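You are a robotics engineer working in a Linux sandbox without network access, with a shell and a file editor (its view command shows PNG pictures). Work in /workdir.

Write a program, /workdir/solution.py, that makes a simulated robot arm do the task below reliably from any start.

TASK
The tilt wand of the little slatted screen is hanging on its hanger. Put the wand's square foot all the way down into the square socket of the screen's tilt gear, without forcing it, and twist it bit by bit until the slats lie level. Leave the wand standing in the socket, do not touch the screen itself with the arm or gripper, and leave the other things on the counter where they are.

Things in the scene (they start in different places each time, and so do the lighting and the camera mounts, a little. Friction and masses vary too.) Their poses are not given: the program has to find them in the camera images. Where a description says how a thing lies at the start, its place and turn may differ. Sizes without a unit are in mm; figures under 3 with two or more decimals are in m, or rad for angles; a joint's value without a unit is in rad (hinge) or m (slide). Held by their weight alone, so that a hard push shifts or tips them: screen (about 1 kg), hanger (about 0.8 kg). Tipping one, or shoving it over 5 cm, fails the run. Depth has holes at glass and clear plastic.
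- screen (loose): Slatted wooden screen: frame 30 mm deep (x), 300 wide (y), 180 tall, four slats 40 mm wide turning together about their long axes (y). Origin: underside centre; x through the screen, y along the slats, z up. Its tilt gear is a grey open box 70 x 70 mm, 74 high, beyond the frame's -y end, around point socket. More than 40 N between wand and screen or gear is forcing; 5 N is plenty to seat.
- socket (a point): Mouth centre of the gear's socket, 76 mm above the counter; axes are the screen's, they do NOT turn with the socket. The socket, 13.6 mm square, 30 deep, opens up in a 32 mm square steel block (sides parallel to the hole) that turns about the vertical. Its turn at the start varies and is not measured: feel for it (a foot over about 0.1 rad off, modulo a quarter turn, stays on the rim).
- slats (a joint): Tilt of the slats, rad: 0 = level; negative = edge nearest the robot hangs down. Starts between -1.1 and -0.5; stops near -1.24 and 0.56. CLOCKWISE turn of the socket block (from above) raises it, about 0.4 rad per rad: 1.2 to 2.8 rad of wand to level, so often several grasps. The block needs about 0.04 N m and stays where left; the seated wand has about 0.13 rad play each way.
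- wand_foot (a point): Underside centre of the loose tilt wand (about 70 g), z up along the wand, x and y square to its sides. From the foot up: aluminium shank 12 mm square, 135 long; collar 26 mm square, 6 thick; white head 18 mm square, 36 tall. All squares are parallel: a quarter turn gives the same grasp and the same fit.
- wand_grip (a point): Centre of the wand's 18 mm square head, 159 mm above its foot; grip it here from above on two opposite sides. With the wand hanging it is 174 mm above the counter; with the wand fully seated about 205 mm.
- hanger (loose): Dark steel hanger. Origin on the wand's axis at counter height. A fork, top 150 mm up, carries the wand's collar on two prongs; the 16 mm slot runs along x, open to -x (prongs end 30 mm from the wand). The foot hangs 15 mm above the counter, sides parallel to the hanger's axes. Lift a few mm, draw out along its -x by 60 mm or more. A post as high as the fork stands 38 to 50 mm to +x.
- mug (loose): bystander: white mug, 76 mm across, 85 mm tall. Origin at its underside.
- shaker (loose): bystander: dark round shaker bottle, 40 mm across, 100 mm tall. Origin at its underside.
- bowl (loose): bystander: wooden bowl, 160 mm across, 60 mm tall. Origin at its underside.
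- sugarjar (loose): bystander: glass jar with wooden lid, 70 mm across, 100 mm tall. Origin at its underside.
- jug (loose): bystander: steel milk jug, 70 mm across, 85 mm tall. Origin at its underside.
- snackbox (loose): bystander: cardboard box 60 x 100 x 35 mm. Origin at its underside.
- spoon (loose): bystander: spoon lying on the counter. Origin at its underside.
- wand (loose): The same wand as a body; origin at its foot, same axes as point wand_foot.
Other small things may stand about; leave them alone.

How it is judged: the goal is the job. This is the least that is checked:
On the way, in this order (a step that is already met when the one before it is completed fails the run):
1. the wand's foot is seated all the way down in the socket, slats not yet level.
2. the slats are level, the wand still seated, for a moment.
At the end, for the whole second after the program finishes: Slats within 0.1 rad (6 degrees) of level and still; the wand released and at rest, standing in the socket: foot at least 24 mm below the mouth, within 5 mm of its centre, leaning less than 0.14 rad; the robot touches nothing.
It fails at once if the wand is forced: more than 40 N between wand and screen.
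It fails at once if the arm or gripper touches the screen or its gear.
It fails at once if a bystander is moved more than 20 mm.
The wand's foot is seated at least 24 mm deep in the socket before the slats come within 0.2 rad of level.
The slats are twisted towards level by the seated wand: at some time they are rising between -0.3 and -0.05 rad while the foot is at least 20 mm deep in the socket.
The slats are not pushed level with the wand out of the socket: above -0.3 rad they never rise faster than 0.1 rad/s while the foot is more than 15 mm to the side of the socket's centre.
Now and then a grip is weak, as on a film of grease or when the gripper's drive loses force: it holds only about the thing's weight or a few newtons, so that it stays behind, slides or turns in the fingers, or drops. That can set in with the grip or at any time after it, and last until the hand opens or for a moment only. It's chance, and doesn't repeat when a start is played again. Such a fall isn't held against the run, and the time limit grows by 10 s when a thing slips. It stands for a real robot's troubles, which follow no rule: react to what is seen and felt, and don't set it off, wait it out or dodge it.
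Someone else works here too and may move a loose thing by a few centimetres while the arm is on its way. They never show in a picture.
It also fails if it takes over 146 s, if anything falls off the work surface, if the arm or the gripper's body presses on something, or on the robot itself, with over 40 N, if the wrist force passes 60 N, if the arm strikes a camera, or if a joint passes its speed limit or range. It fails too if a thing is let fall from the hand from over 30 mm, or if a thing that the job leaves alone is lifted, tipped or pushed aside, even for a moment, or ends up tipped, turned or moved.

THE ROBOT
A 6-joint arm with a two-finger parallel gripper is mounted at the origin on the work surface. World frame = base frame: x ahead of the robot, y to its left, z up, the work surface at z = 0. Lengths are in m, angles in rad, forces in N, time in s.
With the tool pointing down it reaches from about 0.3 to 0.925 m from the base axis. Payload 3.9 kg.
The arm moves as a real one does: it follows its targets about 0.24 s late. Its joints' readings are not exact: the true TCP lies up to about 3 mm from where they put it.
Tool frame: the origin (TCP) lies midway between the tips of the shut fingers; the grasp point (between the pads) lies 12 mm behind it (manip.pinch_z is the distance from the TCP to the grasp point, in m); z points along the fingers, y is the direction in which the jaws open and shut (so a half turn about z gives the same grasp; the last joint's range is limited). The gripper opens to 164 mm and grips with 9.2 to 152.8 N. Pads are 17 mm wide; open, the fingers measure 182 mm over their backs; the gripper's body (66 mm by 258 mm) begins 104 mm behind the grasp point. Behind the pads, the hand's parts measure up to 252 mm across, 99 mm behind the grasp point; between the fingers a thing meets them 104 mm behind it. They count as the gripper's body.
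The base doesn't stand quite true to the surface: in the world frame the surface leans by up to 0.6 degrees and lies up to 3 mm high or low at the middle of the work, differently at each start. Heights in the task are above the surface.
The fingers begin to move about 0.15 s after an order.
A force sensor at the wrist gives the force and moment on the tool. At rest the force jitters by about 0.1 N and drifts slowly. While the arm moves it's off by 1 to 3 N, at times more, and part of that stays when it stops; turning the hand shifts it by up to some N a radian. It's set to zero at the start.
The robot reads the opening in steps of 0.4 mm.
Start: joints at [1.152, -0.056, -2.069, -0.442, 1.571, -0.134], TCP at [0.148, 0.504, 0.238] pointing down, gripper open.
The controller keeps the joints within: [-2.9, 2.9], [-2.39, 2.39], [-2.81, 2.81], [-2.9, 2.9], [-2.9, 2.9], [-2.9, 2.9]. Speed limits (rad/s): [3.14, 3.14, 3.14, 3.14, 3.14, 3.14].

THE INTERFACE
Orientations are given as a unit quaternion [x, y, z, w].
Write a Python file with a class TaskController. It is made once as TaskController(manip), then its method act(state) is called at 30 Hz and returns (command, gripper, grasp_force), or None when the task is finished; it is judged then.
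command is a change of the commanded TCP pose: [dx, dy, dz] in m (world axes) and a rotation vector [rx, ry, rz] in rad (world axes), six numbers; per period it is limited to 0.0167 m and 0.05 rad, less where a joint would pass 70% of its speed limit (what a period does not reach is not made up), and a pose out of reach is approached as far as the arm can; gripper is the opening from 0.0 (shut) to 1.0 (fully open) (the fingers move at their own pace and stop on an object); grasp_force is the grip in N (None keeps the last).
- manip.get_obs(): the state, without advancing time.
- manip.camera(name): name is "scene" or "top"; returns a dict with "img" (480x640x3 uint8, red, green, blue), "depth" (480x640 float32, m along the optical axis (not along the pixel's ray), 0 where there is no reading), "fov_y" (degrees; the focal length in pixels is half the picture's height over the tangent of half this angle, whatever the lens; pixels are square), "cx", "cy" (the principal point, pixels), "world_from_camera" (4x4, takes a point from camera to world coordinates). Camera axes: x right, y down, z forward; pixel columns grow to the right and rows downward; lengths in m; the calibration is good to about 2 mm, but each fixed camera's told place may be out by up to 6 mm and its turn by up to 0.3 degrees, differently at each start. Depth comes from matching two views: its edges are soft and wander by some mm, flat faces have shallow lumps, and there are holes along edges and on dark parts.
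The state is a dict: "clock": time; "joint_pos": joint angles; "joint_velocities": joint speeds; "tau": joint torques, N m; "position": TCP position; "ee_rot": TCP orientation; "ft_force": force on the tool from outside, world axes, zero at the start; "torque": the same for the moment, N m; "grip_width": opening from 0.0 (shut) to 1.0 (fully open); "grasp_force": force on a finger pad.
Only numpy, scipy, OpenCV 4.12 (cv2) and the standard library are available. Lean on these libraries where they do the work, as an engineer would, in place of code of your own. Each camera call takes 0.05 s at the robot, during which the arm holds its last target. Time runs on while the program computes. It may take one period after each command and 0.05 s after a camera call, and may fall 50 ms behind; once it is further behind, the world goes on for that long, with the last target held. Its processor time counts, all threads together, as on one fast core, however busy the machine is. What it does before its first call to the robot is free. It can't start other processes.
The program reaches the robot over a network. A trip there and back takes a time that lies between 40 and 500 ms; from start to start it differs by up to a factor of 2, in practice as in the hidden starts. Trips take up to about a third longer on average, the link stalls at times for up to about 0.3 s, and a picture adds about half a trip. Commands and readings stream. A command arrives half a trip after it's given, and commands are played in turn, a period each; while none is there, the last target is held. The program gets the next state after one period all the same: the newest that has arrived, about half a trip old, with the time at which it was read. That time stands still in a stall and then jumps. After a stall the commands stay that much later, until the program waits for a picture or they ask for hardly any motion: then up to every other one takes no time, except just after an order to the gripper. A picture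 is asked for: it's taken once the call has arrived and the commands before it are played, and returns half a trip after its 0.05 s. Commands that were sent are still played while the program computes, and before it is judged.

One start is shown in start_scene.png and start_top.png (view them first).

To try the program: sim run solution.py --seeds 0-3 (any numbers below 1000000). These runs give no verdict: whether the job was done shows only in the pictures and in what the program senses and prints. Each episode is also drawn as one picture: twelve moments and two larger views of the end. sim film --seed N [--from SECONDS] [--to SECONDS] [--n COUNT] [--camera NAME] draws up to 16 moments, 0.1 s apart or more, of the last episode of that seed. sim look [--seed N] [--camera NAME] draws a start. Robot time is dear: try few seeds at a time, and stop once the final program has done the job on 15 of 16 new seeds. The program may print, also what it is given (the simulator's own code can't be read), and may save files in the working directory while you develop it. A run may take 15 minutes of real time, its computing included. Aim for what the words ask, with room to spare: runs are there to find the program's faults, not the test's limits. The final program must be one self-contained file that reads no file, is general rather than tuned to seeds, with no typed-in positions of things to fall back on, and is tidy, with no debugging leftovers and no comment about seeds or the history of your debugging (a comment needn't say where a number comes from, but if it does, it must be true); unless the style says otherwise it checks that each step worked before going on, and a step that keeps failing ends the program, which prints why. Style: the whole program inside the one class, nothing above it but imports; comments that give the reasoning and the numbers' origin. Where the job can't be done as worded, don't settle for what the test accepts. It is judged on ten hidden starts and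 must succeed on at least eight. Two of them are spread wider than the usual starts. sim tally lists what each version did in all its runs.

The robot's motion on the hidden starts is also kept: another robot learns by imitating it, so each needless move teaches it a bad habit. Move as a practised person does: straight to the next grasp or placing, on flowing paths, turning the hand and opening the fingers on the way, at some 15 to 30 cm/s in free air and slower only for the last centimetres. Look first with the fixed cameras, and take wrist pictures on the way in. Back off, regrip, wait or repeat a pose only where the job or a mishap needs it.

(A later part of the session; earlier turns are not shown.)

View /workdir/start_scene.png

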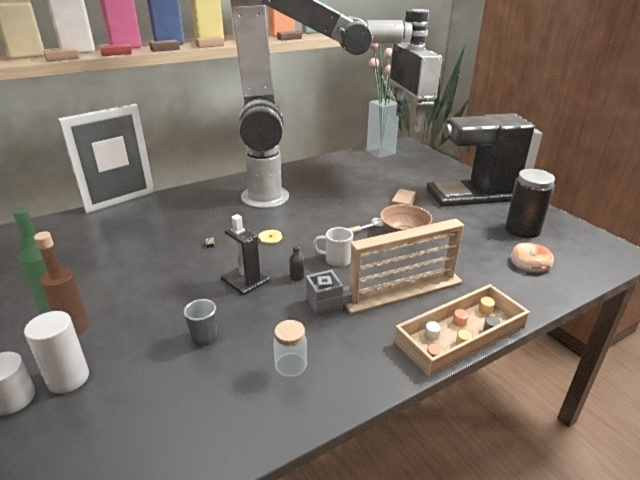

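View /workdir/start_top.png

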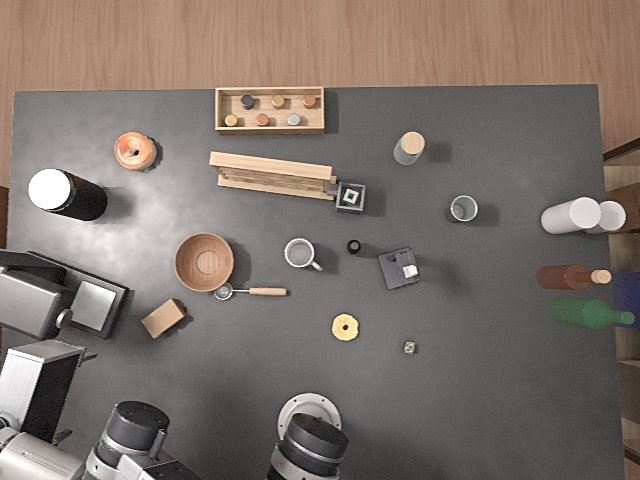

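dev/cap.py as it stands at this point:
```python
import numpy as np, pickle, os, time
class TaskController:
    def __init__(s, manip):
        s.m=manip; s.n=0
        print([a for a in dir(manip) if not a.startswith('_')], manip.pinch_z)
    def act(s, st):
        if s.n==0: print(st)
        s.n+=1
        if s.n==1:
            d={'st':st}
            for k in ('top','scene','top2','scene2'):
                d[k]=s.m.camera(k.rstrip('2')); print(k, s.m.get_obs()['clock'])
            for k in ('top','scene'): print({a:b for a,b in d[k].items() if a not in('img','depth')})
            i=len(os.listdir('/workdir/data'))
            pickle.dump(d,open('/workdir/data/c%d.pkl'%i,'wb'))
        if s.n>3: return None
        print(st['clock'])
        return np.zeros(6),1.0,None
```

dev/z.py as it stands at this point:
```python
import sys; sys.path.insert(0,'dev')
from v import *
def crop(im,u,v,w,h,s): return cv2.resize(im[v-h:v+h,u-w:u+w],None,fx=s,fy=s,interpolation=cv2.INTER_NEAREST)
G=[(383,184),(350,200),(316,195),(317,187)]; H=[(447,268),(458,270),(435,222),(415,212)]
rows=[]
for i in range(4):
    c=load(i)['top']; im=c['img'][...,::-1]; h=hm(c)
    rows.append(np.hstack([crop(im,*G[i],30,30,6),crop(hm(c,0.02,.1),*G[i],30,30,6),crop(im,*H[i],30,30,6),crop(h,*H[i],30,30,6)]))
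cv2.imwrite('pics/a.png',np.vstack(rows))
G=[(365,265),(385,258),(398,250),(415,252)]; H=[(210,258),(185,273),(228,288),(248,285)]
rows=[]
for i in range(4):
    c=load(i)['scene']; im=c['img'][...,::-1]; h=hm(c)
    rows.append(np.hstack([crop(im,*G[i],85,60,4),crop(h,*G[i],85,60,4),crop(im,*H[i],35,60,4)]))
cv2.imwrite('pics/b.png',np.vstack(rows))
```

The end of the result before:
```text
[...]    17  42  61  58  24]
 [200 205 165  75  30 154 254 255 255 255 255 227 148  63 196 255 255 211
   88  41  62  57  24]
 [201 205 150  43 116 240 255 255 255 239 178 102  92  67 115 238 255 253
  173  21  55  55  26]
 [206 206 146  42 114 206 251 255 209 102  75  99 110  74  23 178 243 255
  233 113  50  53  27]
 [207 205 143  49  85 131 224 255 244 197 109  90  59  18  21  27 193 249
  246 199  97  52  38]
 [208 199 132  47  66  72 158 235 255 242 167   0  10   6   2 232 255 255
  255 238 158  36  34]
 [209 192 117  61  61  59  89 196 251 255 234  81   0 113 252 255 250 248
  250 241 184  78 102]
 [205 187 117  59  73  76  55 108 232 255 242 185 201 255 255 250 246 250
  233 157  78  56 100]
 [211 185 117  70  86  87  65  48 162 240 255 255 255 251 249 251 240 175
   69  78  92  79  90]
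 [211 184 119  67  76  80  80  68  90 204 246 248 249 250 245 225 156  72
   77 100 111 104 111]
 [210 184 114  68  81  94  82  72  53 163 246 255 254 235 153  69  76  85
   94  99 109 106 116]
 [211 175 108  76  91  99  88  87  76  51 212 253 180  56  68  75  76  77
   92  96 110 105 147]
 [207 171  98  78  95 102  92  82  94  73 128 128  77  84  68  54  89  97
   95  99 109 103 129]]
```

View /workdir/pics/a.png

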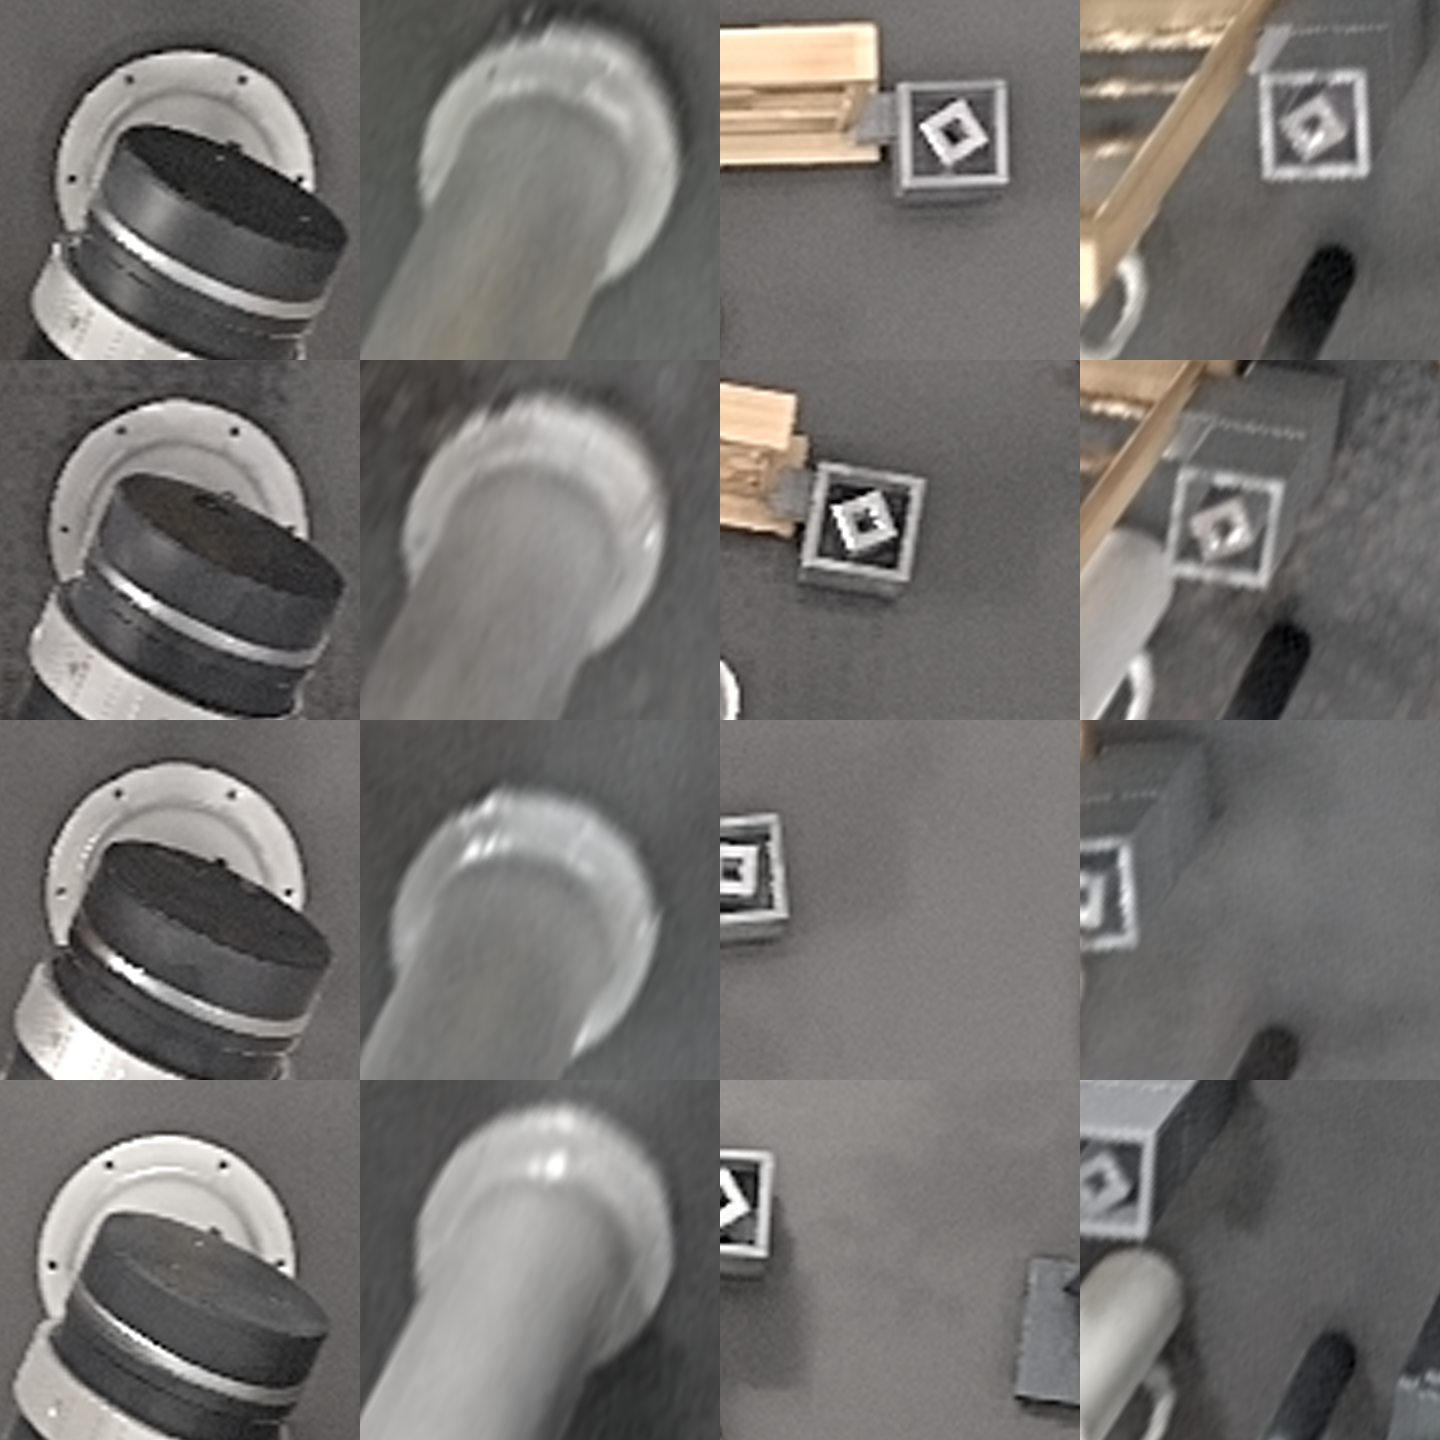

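```bash
cd /workdir; cat > dev/per.py <<'E'
import numpy as np, cv2, pickle, time
from scipy.optimize import least_squares
from scipy.special import ndtr
from types import SimpleNamespace as NS
def rz(a): c,s=np.cos(a),np.sin(a); return np.array([[c,-s,0],[s,c,0],[0,0,1.]])
def view(c):
    T=c['world_from_camera']
    return NS(R=T[:3,:3].copy(),t=T[:3,3].copy(),f=240/np.tan(np.radians(c['fov_y'])/2),c=np.array([c['cx'],c['cy']]),img=c['img'],depth=c['depth'],
      grey=cv2.GaussianBlur(c['img'].astype(np.float32).mean(2),(0,0),0.6))
def proj(v,P):
    Q=(np.asarray(P)-v.t)@v.R; return Q[...,:2]/Q[...,2:]*v.f+v.c
def cloud(v):
    r,c=np.mgrid[:480,:640]; d=v.depth
    return np.stack([(c-v.c[0])/v.f*d,(r-v.c[1])/v.f*d,d],-1)@v.R.T+v.t
def back(v,uv,z):
    d=v.R@np.r_[(np.asarray(uv)-v.c)/v.f,1]; return v.t+d*(z-v.t[2])/d[2]
def plane(v):
    P=cloud(v); m=(v.depth>0)&(abs(P[...,2])<.03)&(P[...,0]>.1)&(P[...,0]<.8)&(abs(P[...,1])<.6)
    Q=P[m][::5]; A=np.c_[Q[:,:2],np.ones(len(Q))]; w=np.ones(len(Q),bool)
    for t in (.01,.006,.005,.004,.004):
        co=np.linalg.lstsq(A[w],Q[w,2],rcond=None)[0]; w=abs(A@co-Q[:,2])<t
    return co
def coarse(v,co):
    P=cloud(v); h=P[...,2]-P[...,:2]@co[:2]-co[2]; r=np.hypot(P[...,0],P[...,1])
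    m=((v.depth>0)&(h>.13)&(h<.26)&(r>.2)&(r<1)).astype(np.uint8)
    m=cv2.morphologyEx(m,cv2.MORPH_CLOSE,np.ones((3,3)))
    n,L=cv2.connectedComponents(m); out={}
    for k in range(1,n):
        s=(L==k)&(v.depth>0)
        if s.sum()<100: continue
        Q=P[s]; H=h[s]; med=np.median(H)
        top=Q[abs(H-med)<.012]
        if len(top)<50: continue
        mu=top[:,:2].mean(0); w,V=np.linalg.eigh(np.cov(top[:,:2].T)); ext=np.sqrt(12*w)
        if abs(med-.18)<.012 and abs(ext[1]-.3)<.04 and ext[0]<.05:
            y=V[:,1]*np.sign(V[1,1]); out['screen']=(mu,np.arctan2(-y[0],y[1]),ext,med)
        if abs(med-.15)<.01 and .05<ext[1]<.11 and .025<ext[0]<.06:
            wh=s&(v.grey>.5*(v.grey[s].max()+np.median(v.grey[s])))
            rr,cc=np.nonzero(wh); z=co@np.r_[mu,1]
            w=back(v,(cc.mean(),rr.mean()),z+.172)
            x=V[:,1]*np.sign(V[:,1]@(mu-w[:2]))
            out['wand']=(w[:2],np.arctan2(x[1],x[0]),ext,med,(mu-w[:2])@x)
    return out
SQ=np.array([[1,1,0],[-1,1,0],[-1,-1,0],[1,-1,0.]])/2
def mask(px,poly,s=.8):
    e=np.roll(poly,-1,0)-poly; n=np.c_[-e[:,1],e[:,0]]/(np.hypot(*e.T)[:,None]+1e-9)
    n*=np.sign(((poly.mean(0)-poly)*n).sum())
    return ndtr((px@n.T-(poly*n).sum(1))/s).prod(1)
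def patch(v,P,pad):
    uv=proj(v,P); m=np.zeros((480,640),np.uint8)
    cv2.fillConvexPoly(m,cv2.convexHull(np.round(uv).astype(np.int32)),1)
    if pad: m=cv2.dilate(m,np.ones((2*pad+1,)*2,np.uint8))
    r,c=np.nonzero(m); return np.c_[c,r].astype(float),v.grey[r,c].astype(float)
def solve(B,g):
    B=np.column_stack(B); k=np.linalg.solve(B.T@B+1e-3*np.eye(B.shape[1]),B.T@g); return B@k-g,k
def gear_layers(v,px,c,yaw,turn,wall=.060,sc=1):
    return [mask(px,proj(v,c+[0,0,z]+SQ*s*sc@rz(a).T)) for s,z,a in((.07,-.002,yaw),(wall,-.002,yaw),(.032,0,turn),(.0136,0,turn))]
def ortho(v,c,yaw,h,step=.002):
    a=np.arange(-h,h+1e-6,step); X,Y=np.meshgrid(a,a,indexing='ij'); P=c+np.stack([X,Y,0*X],-1)@rz(yaw).T
    uv=proj(v,P).astype(np.float32); return cv2.remap(v.grey,uv[...,0],uv[...,1],cv2.INTER_LINEAR),P
def find_gear(v,c,yaw,reach):
    im,P=ortho(v,c,yaw,reach+.04); a=abs(np.arange(-20,21)*2); X,Y=np.meshgrid(a,a); M=np.maximum(X,Y)
    T=cv2.GaussianBlur((((M>=30)&(M<=35))|((np.hypot(X,Y)<17)&(np.hypot(X,Y)>7))).astype(np.float32),(0,0),1)
    S=cv2.matchTemplate(im,T,cv2.TM_CCOEFF_NORMED); i,j=np.unravel_index(S.argmax(),S.shape)
    return P[i+20,j+20],S.max()
def fit_gear(v,c,yaw,free=False):
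    px,g=patch(v,c+SQ*.078@rz(yaw).T,0); q=(px-px.mean(0))/20
    def res(p):
        L=gear_layers(v,px,c+[p[0]/1e3,p[1]/1e3,0],p[2],p[3],*((p[4]/1e3,p[5]) if free else()))
        o=1-L[0]; i=L[1]-L[2]
        return solve(L+[o*0+1,o*q[:,0],o*q[:,1],i*q[:,0],i*q[:,1]],g)[0]
    t=min(np.arange(0,np.pi/2,.2),key=lambda t:(res([0,0,yaw,t,60,1])**2).sum())
    r=least_squares(res,[0,0,yaw,t]+([60,1] if free else[]),x_scale=[1,1,.03,.05]+([1,.02] if free else[]),xtol=1e-4,ftol=1e-4)
    return c+[r.x[0]/1e3,r.x[1]/1e3,0],r.x[2:],np.std(r.fun)/np.std(g)
def box(v,px,o,R,w,z0,z1):
    lo=o+(SQ*w+[0,0,z0])@R.T; hi=o+(SQ*w+[0,0,z1])@R.T; a,b=proj(v,lo),proj(v,hi)
    al=np.vstack([a,b]); hull=al[cv2.convexHull(al.astype(np.float32),returnPoints=False)[:,0]]
    F=[mask(px,b)]
    for i in range(4):
        j=(i+1)%4; m=(lo[i]+lo[j])/2
        if (m-lo.mean(0))@(v.t-m)>0: F.append(mask(px,np.array([a[i],a[j],b[j],b[i]])))
    S=sum(F); sil=np.minimum(S,1)
    return sil,F
def fit_head(v,foot,yaw,show=None):
    R=rz(yaw); P=np.vstack([foot+(SQ*.026+[0,0,.135])@R.T,foot+(SQ*.018+[0,0,.177])@R.T])
    px,g=patch(v,P,3); q=(px-px.mean(0))/20
    def res(p):
        o=foot+[p[0]/1e3,p[1]/1e3,0]; R=rz(p[2])
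        s1,F1=box(v,px,o,R,.026,.135,.141); s2,F2=box(v,px,o,R,.018,.141,.177)
        bg=(1-s1)*(1-s2)
        return solve([bg,bg*q[:,0],bg*q[:,1],F1[0]*(1-s2),(s1-F1[0])*(1-s2)]+F2,g)[0]
    r=least_squares(res,[0,0,yaw],x_scale=[1,1,.05],xtol=1e-4,ftol=1e-4)
    return foot+[r.x[0]/1e3,r.x[1]/1e3,0],r.x[2],np.std(r.fun)/np.std(g)
def find_head(v,foot,reach=8):
    u=np.round(proj(v,foot+[0,0,.157])).astype(int); W=v.img[u[1]-reach-8:u[1]+reach+9,u[0]-reach-8:u[0]+reach+9].min(2).astype(np.float32)
    B=cv2.GaussianBlur(W,(0,0),3); i,j=np.unravel_index(B.argmax(),B.shape)
    n,L=cv2.connectedComponents((W>.5*(B.max()+np.median(W))).astype(np.uint8)); r,c=np.nonzero(L==L[i,j])
    return back(v,u-reach-8+[c.mean(),r.mean()],foot[2]+.157)-[0,0,.157]
def survey(top,sc,pr=print):
    co=plane(top); o=coarse(top,co); pr(o); out={}
    mu,yaw=o['screen'][:2]; c=np.r_[mu,0]+rz(yaw)@[0,-.2,0]
    for nm,v in (('top',top),('scene',sc)):
        cv=plane(v)
        c[2]=cv@np.r_[c[:2],1]+.076; g,s=find_gear(v,c,yaw,.03); g,a,e=fit_gear(v,g,yaw)
        pr(nm,'gear',np.round(g*1e3,1),np.round(a,3),round(s,2),round(e,2),'rel',np.round(rz(-a[0])@(g-np.r_[mu,0])*1e3,1), fit_gear(v,g,yaw,True)[1].round(3))
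        f=np.r_[o['wand'][0],0]; f[2]=cv@np.r_[f[:2],1]+.015
        f=find_head(v,f); w,b,e=fit_head(v,f,o['wand'][1]); pr(nm,'wand',np.round(w*1e3,1),round(b,3),round(e,2))
        out[nm]=(g,a,w,b)
    return out
if __name__=='__main__':
  for i in range(4):
    d=pickle.load(open('/workdir/data/c%d.pkl'%i,'rb')); t=time.time()
    survey(view(d['top']),view(d['scene'])); print(time.time()-t)
    survey(view(d['top2']),view(d['scene2']));print()
E
python3 dev/per.py
```

```text
{'screen': (array([0.65133676, 0.0300774 ]), np.float64(0.018571676253849197), array([0.03072877, 0.29624269]), np.float64(0.177719083691614)), 'wand': (array([ 0.40527676, -0.34342463]), np.float64(-0.5849490818935317), array([0.04181642, 0.06481283]), np.float64(0.149970582508342), np.float64(0.020137265945179693))}
top gear [ 631.9 -186.    74.5] [0.031 0.567] 0.84 0.35 rel [ -26.2 -215.4   74.5] [3.1000e-02 5.6800e-01 5.5316e+01 1.0290e+00]
top wand [ 405.5 -347.9   11.5] -0.716 0.25
scene gear [ 627.7 -181.    69. ] [0.037 0.562] 0.86 0.43 rel [ -31.4 -210.    69. ] [3.8000e-02 5.5500e-01 5.4879e+01 1.0250e+00]
scene wand [ 398.6 -342.5    4.6] -0.711 0.32
0.4046967029571533
{'screen': (array([0.65174278, 0.02695974]), np.float64(0.01663729647500734), array([0.03131104, 0.29264044]), np.float64(0.17785641500465857)), 'wand': (array([ 0.40515462, -0.34505138]), np.float64(-0.5202694695403829), array([0.03924694, 0.06658391]), np.float64(0.1502346305284809), np.float64(0.01898636003456049))}
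top gear [ 631.9 -186.    74.6] [0.032 0.57 ] 0.84 0.35 rel [ -26.6 -212.2   74.6] [3.2000e-02 5.7000e-01 5.5335e+01 1.0280e+00]
top wand [ 405.5 -347.9   11.5] -0.713 0.25
scene gear [ 627.7 -181.    69.1] [0.037 0.564] 0.86 0.43 rel [ -31.6 -207.    69.1] [3.8000e-02 5.5800e-01 5.4898e+01 1.0250e+00]
scene wand [ 398.9 -342.5    4.7] -0.71 0.32

{'screen': (array([0.67348822, 0.07897062]), np.float64(-0.16600267544390312), array([0.02908647, 0.28911208]), np.float64(0.17658884500510882)), 'wand': (array([ 0.42124641, -0.40236609]), np.float64(-1.1108467478407609), array([0.04389696, 0.07298419]), np.float64(0.15118760534618003), np.float64(0.020903887888977752))}
top gear [ 611.1 -125.2   81.2] [-0.17   0.368] 0.86 0.38 rel [ -26.9 -211.8   81.2] [-0.17   0.368 54.536  1.026]
top wand [ 421.  -404.7   17. ] -1.032 0.22
scene gear [ 606.1 -124.1   75.1] [-0.16   0.394] 0.77 0.48 rel [ -34.2 -211.2   75.1] [-0.16   0.385 54.986  1.029]
scene wand [ 413.  -401.7    9.7] -1.072 0.24
0.38017725944519043
{'screen': (array([0.67354157, 0.07855002]), np.float64(-0.15577234365029521), array([0.02921463, 0.2881797 ]), np.float64(0.17655861357548852)), 'wand': (array([ 0.4210538, -0.4020629]), np.float64(-0.9821899849622632), array([0.04227226, 0.07296401]), np.float64(0.15198611337123816), np.float64(0.023342953072164507))}
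top gear [ 611.1 -125.2   81.3] [-0.17   0.368] 0.84 0.37 rel [ -27.  -211.4   81.3] [-0.17   0.37  54.418  1.028]
top wand [ 421.  -404.6   17.1] -1.032 0.23
scene gear [ 606.  -124.    75.1] [-0.161  0.392] 0.59 0.47 rel [ -34.1 -210.8   75.1] [-0.159  0.382 54.897  1.029]
scene wand [ 413.1 -401.7    9.8] -1.075 0.24

{'screen': (array([0.62954132, 0.17294608]), np.float64(0.08712412837238968), array([0.03221681, 0.29548962]), np.float64(0.17739612028662882)), 'wand': (array([ 0.53115861, -0.3400489 ]), np.float64(0.0343648917860874), array([0.04427313, 0.07198688]), np.float64(0.14979822817530306), np.float64(0.018280145485537913))}
top gear [620.1 -36.4  76.1] [ 0.094 -0.069] 0.83 0.41 rel [ -29.1 -207.5   76.1] [ 0.098 -0.069 55.199  1.022]
top wand [ 532.8 -343.6   12.9] 0.005 0.24
scene gear [612.7 -36.2  87.3] [0.088 1.459] 0.57 0.45 rel [ -35.1 -206.9   87.3] [ 0.091  1.468 52.59   1.059]
scene wand [ 525.  -342.4   23.5] -0.018 0.23
0.362795352935791
{'screen': (array([0.62990032, 0.16933378]), np.float64(0.09502825747383156), array([0.03061305, 0.29428655]), np.float64(0.17751483867168188)), 'wand': (array([ 0.53177749, -0.34090369]), np.float64(-0.05187261358415968), array([0.04472514, 0.06723669]), np.float64(0.1500427101631824), np.float64(0.020020778451225223))}
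top gear [620.1 -36.4  76.1] [ 0.094 -0.068] 0.84 0.42 rel [ -29.1 -203.9   76.1] [ 0.098 -0.069 55.227  1.022]
top wand [ 532.8 -343.5   13. ] 0.006 0.24
scene gear [612.7 -36.3  87.3] [0.086 1.456] 0.41 0.45 rel [ -34.8 -203.4   87.3] [ 0.094  1.465 52.219  1.065]
scene wand [ 525.  -342.4   23.5] -0.016 0.23

{'screen': (array([0.6840953 , 0.17903348]), np.float64(-0.07255186303563814), array([0.02974715, 0.30100619]), np.float64(0.17738185148210991)), 'wand': (array([ 0.55071815, -0.28574826]), np.float64(-0.09493301793559047), array([0.04529462, 0.07220799]), np.float64(0.15033396959690082), np.float64(0.018463730140738054))}
top gear [640.4 -27.7  72.9] [-0.066  0.536] 0.84 0.35 rel [ -29.9 -209.2   72.9] [-0.068  0.535 56.678  1.004]
top wand [ 550.8 -288.1   11.8] -0.108 0.24
scene gear [649.9 -39.4  75.1] [-0.081  0.502] 0.7 0.49 rel [ -16.3 -220.5   75.1] [-0.088  0.497 53.878  1.037]
scene wand [ 558.9 -297.8   13.9] -0.182 0.23
0.3732764720916748
{'screen': (array([0.68412225, 0.17985947]), np.float64(-0.07160174663292049), array([0.02934695, 0.29730874]), np.float64(0.17708516010369524)), 'wand': (array([ 0.54572017, -0.65832347]), np.float64(-1.9563728579989472), array([0.05952976, 0.0684205 ]), np.float64(0.14912439682813944), np.float64(0.02727156265492696))}
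top gear [640.4 -27.7  72.9] [-0.066  0.535] 0.83 0.35 rel [ -29.9 -210.    72.9] [-0.067  0.535 56.691  1.004]
top wand [ 534.5 -669.4   10.1] -2.551 0.54
scene gear [649.7 -39.3  75.2] [-0.087  0.505] 0.7 0.48 rel [ -15.4 -221.3   75.2] [-0.088  0.501 53.848  1.037]
scene wand [ 573.7 -675.2   12.4] -1.738 0.4
```

```bash
cd /workdir; cat > dev/x1_body.py <<'E'
from scipy.spatial.transform import Rotation as Rot
import os
class TaskController:
    def __init__(s,m):
        s.m=m; s.g=s.run(); s.open=1.; s.force=None; s.log=[]; s.pics={}; s.tag=''
    def act(s,st):
        s.st=st
        try: d=next(s.g)
        except StopIteration:
            pickle.dump((s.log,s.pics),open('/workdir/data/x1_%d.pkl'%int(s.key),'wb')); return None
        s.log.append((s.tag,s.p.copy(),s.yaw,st))
        return d,s.open,s.force
    def step(s,p,yaw):
        R=Rot.from_euler('z',yaw)*Rot.from_euler('x',np.pi); d=np.r_[p-s.p,(R*s.R.inv()).as_rotvec()]; s.p=np.array(p); s.R=R; s.yaw=yaw; return d
    def go(s,p,yaw,T,via=None):
        p0,y0=s.p.copy(),s.yaw; n=int(T*30); p=np.array(p)
        via=(p0+p)/2 if via is None else np.array(via)
        for i in range(1,n+1):
            t=i/n; u=t**3*(10-15*t+6*t*t)
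            yield s.step((1-u)**2*p0+2*u*(1-u)*via+u*u*p,y0+(yaw-y0)*u)
    def wait(s,T):
        for i in range(int(T*30)): yield np.zeros(6)
    def snap(s,n):
        yield from s.wait(.7)
        s.pics[n]={k:s.m.camera(k) for k in('top','scene')}; s.pics[n]['st']=s.m.get_obs(); s.pics[n]['cmd']=(s.p.copy(),s.yaw)
        print(n,s.pics[n]['st']['clock'],np.round((s.st['position']-s.p)*1e3,2),s.st['ft_force'].round(2),s.st['torque'].round(3),s.st['grip_width']*164,s.st['grasp_force'],s.st['joint_pos'].round(2))
    def run(s):
        s.p=s.st['position'].copy(); s.R=Rot.from_quat(s.st['ee_rot']); M=s.R.as_matrix(); s.yaw=np.arctan2(M[1,0],M[0,0])
        s.pics['0']={k:s.m.camera(k) for k in('top','scene')}
        o=survey(view(s.pics['0']['top']),view(s.pics['0']['scene']))
        g=(o['top'][0]+o['scene'][0])/2; w=(o['top'][2]+o['scene'][2])/2; hy=o['top'][3]; turn=o['top'][1][1]; s.key=g[0]*1e3
        print('key',int(s.key))
        yaw=hy+(np.pi/2 if hy<-.5 else 0)
        s.open=.3; s.tag='go'
        yield from s.go(w+[0,0,.21],yaw,4,via=[.55,.15,.33])
        yield from s.snap('hover')
        yield from s.go(w+[0,0,.152],yaw,1)
        yield from s.snap('down')
        s.open=0; s.force=40; s.tag='close'
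        yield from s.wait(1.)
        yield from s.snap('closed')
        s.tag='lift'
        yield from s.go(s.p+[0,0,.006],yaw,.6)
        yield from s.wait(.5)
        yield from s.go(s.p+rz(hy)@[-.065,0,0.0],yaw,1.2)
        yield from s.go(s.p+[0,0,.11],yaw,1)
        yield from s.snap('up')
        y2=turn+np.round((yaw-turn)/(np.pi/2))*np.pi/2
        s.tag='carry'
        yield from s.go(g+[0,0,.152+.02],y2,2.,via=[g[0],g[1],.3])
        yield from s.snap('above')
        s.tag='touch'; f0=s.st['ft_force'][2]
        for i in range(400):
            if s.st['ft_force'][2]-f0>3: break
            yield s.step(s.p-[0,0,.004/30 if i<60 else .002/30]+([0,0,-.008/30] if i<20 else np.zeros(3)),y2)
        yield from s.snap('touch')
        s.tag='slide'; c=s.p.copy()
        for i in range(300):
            r=.0009*np.sqrt(i/10); a=r/.0012*2*np.pi
            yield s.step(c+[r*np.cos(a),r*np.sin(a),0],y2)
        yield from s.snap('end')
E
cat dev/per.py | sed '/^if __name__/,$d' | cat - dev/x1_body.py > dev/x1.py; time sim run dev/x1.py --seeds 4-5
```

```text
seed 4: ran (46.43 s, 0.18 s of it while the program computed)
  peaks (forces smoothed over 0.04 s; joint_speed as a share of its limit): {'wrist_N': 15.2, 'joint_speed': 0.27}
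  printed:
    {'screen': (array([0.6810902 , 0.18653721]), np.float64(-0.17807788302112187), array([0.03049304, 0.30638203]), np.float64(0.17719932405506195)), 'wand': (array([ 0.58813849, -0.25477123]), np.float64(-0.32637575886919534), array([0.04308855, 0.07104186]), np.float64(0.15179397763768038), np.float64(0.019709581377172127))}
    top gear [617.4 -13.7  67.8] [-0.167  0.355] 0.79 0.43 rel [ -29.7 -208.    67.8] [-0.166  0.356 55.964  1.028]
    top wand [ 589.5 -256.6    7.6] -0.316 0.26
    scene gear [615.7 -13.2  82.5] [-0.169  0.412] 0.75 0.49 rel [ -30.8 -207.9   82.5] [-0.166  0.403 55.02   1.027]
    scene wand [ 589.1 -254.9   21.9] -0.251 0.27
    key 616
    hover 7.8667 [-0.21  2.77  0.81] [ 0.64  0.56 -0.73] [-0.022 -0.007 -0.002] 49.33395099353895 0.0 [-0.52  0.23 -1.8  -0.45  1.57 -0.2 ]
    down 11.1417 [0.15 0.1  1.49] [0.6  0.47 0.4 ] [ 0.002 -0.004 -0.005] 49.33395099353895 0.0 [-0.52  0.3  -1.88 -0.61  1.57 -0.2 ]
    closed 14.2833 [0.09 0.2  0.14] [0.57 0.96 0.27] [ 0.024  0.029 -0.007] 17.903449957332686 39.64719772338867 [-0.52  0.3  -1.89 -0.62  1.57 -0.2 ]
    up 19.925 [ 0.22  0.08 -4.08] [ 1.04  0.21 -0.77] [ 0.005 -0.011  0.003] 17.903449957332686 39.647786021232605 [-0.54  0.03 -1.86 -0.32  1.57 -0.23]
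    above 24.1083 [ 0.09 -0.15  1.36] [ 0.43  0.32 -0.97] [ 0.002  0.003 -0.001] 17.903449957332686 39.64730501174927 [-0.14  0.15 -1.82 -0.4   1.57 -0.48]
    touch 32.475 [0.97 0.08 1.84] [-0.73  1.12  8.25] [ 0.171  0.283 -0.007] 17.903449957332686 39.67532378840596 [-0.14  0.17 -1.86 -0.47  1.57 -0.49]
    end 44.9083 [ 0.75 -1.24  0.1 ] [-0.22 -1.63 -1.58] [-0.81   0.186 -0.022] 17.903449957332686 39.840935468673706 [-0.13  0.18 -1.85 -0.46  1.57 -0.49]
seed 5: ran (41.93 s, 0.27 s of it while the program computed)
  peaks (forces smoothed over 0.04 s; joint_speed as a share of its limit): {'wrist_N': 15.38, 'joint_speed': 0.31}
  printed:
    {'screen': (array([0.63677349, 0.24055769]), np.float64(-0.09735300272253271), array([0.0294776 , 0.29606116]), np.float64(0.17648482350929978)), 'wand': (array([ 0.50345369, -0.37528214]), np.float64(-0.17883362006666145), array([0.04182308, 0.06914254]), np.float64(0.14744724716398688), np.float64(0.01658014051395876))}
    top gear [591.   44.6  78. ] [-0.077  0.444] 0.77 0.45 rel [ -30.7 -198.9   78. ] [-0.078  0.445 58.956  0.99 ]
    top wand [ 503.  -380.3   13.2] -0.062 0.28
    scene gear [597.8  37.3  81.5] [-0.099  0.434] 0.54 0.63 rel [ -18.7 -206.1   81.5] [-0.108  0.438 60.765  0.972]
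    scene wand [ 512.4 -386.6   17.4] -0.061 0.27
    key 594
    hover 6.8833 [0.26 0.92 0.59] [ 0.98 -0.37  0.14] [-0.04  -0.045 -0.019] 49.33395099353895 0.0 [-0.76  0.21 -1.81 -0.45  1.57 -0.7 ]
    down 9.6 [0.28 0.32 1.03] [ 0.89 -0.16  0.05] [-0.023 -0.043 -0.02 ] 49.33395099353895 0.0 [-0.76  0.29 -1.9  -0.62  1.57 -0.7 ]
    closed 12.2083 [0.18 0.34 0.47] [ 0.85 -0.4   0.3 ] [-0.025 -0.035 -0.02 ] 17.903449957332686 39.995736479759216 [-0.76  0.29 -1.9  -0.62  1.57 -0.7 ]
    up 17.325 [ 0.15  0.46 -0.51] [ 1.21 -0.43 -1.12] [-0.04  -0.072 -0.021] 17.903449957332686 39.995630979537964 [-0.83  0.04 -1.84 -0.31  1.57 -0.77]
    above 21.0667 [-1.81 -5.28  0.63] [ 0.62 -0.4  -0.4 ] [-0.029 -0.017  0.001] 17.903449957332686 39.99562919139862 [-0.06  0.09 -1.88 -0.4   1.57 -0.5 ]
    touch 28.6667 [-0.92 -5.21  1.86] [-1.32  0.36  9.64] [0.223 0.658 0.003] 17.903449957332686 40.00338792800903 [-0.06  0.11 -1.92 -0.46  1.57 -0.5 ]
    end 40.4 [-0.36 -6.44  1.71] [-0.11 -2.49 12.41] [-1.069  0.178  0.006] 17.903449957332686 40.06792902946472 [-0.05  0.12 -1.91 -0.46  1.57 -0.5 ]
seed 4 drawn, picture: /workdir/pics/film_6_4.png
seed 5 drawn, picture: /workdir/pics/film_6_5.png
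2 run

real	1m35.345s
user	0m0.037s
sys	0m0.012s
```

```bash
cd /workdir; cat > dev/plot.py <<'E'
import numpy as np, cv2
def plot(panels,fn,W=1500,H=220):
    ims=[]; cols=[(0,0,220),(0,160,0),(220,0,0),(0,160,200),(160,0,160),(0,0,0)]
    for title,t,Y in panels:
        im=np.full((H,W,3),255,np.uint8); Y=np.array(Y,float).reshape(len(t),-1); t=np.array(t); lo,hi=Y.min(),Y.max()+1e-9
        X=60+(t-t[0])/(t[-1]-t[0])*(W-70)
        for v in np.linspace(lo,hi,5):
            y=int(H-20-(v-lo)/(hi-lo)*(H-40)); cv2.line(im,(60,y),(W,y),(220,)*3); cv2.putText(im,'%.3g'%v,(0,y+4),0,.4,(0,0,0))
        stp=max(1,int((t[-1]-t[0])/25))
        for v in np.arange(np.ceil(t[0]),t[-1],stp):
            x=int(60+(v-t[0])/(t[-1]-t[0])*(W-70)); cv2.line(im,(x,15),(x,H-18),(220,)*3); cv2.putText(im,'%d'%v,(x-6,H-4),0,.4,(0,0,0))
        for k in range(Y.shape[1]): cv2.polylines(im,[np.c_[X,H-20-(Y[:,k]-lo)/(hi-lo)*(H-40)].astype(np.int32)],False,cols[k],1,cv2.LINE_AA)
        cv2.putText(im,title,(70,12),0,.5,(0,0,0)); ims.append(im)
    cv2.imwrite(fn,np.vstack(ims))
E
cat > dev/a1.py <<'E'
import sys; sys.path.insert(0,'dev')
from per import *; from plot import plot
rows=[]; pan=[]
for key in (616,594):
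    log,pics=pickle.load(open('data/x1_%d.pkl'%key,'rb'))
    for cam in('scene','top'):
        r=[]
        for n in ('hover','down','closed','up','above','touch'):
            v=view(pics[n][cam]); p=pics[n]['st']['position']; u=proj(v,p-[0,0,.05]).astype(int)
            im=cv2.copyMakeBorder(v.img[...,::-1],100,100,100,100,0); u+=100
            r.append(cv2.resize(im[u[1]-55:u[1]+50,u[0]-30:u[0]+30],None,fx=5,fy=5,interpolation=cv2.INTER_CUBIC))
        rows.append(np.hstack(r))
    L=[l for l in log if l[0] in('touch','slide')]; t=[l[3]['clock'] for l in L]; c=L[-300][1]
    pan+=[('F',t,[l[3]['ft_force'] for l in L]),('M',t,[l[3]['torque'] for l in L]),('pos,cmd',t,[np.clip(np.r_[l[3]['position']-c,l[1]-c]*1e3,-8,8) for l in L])]
cv2.imwrite('pics/a.png',np.vstack(rows)); plot(pan,'pics/b.png')
E
python3 dev/a1.py
```

View /workdir/pics/a.png

View /workdir/pics/b.png

View /workdir/pics/film_6_4.png

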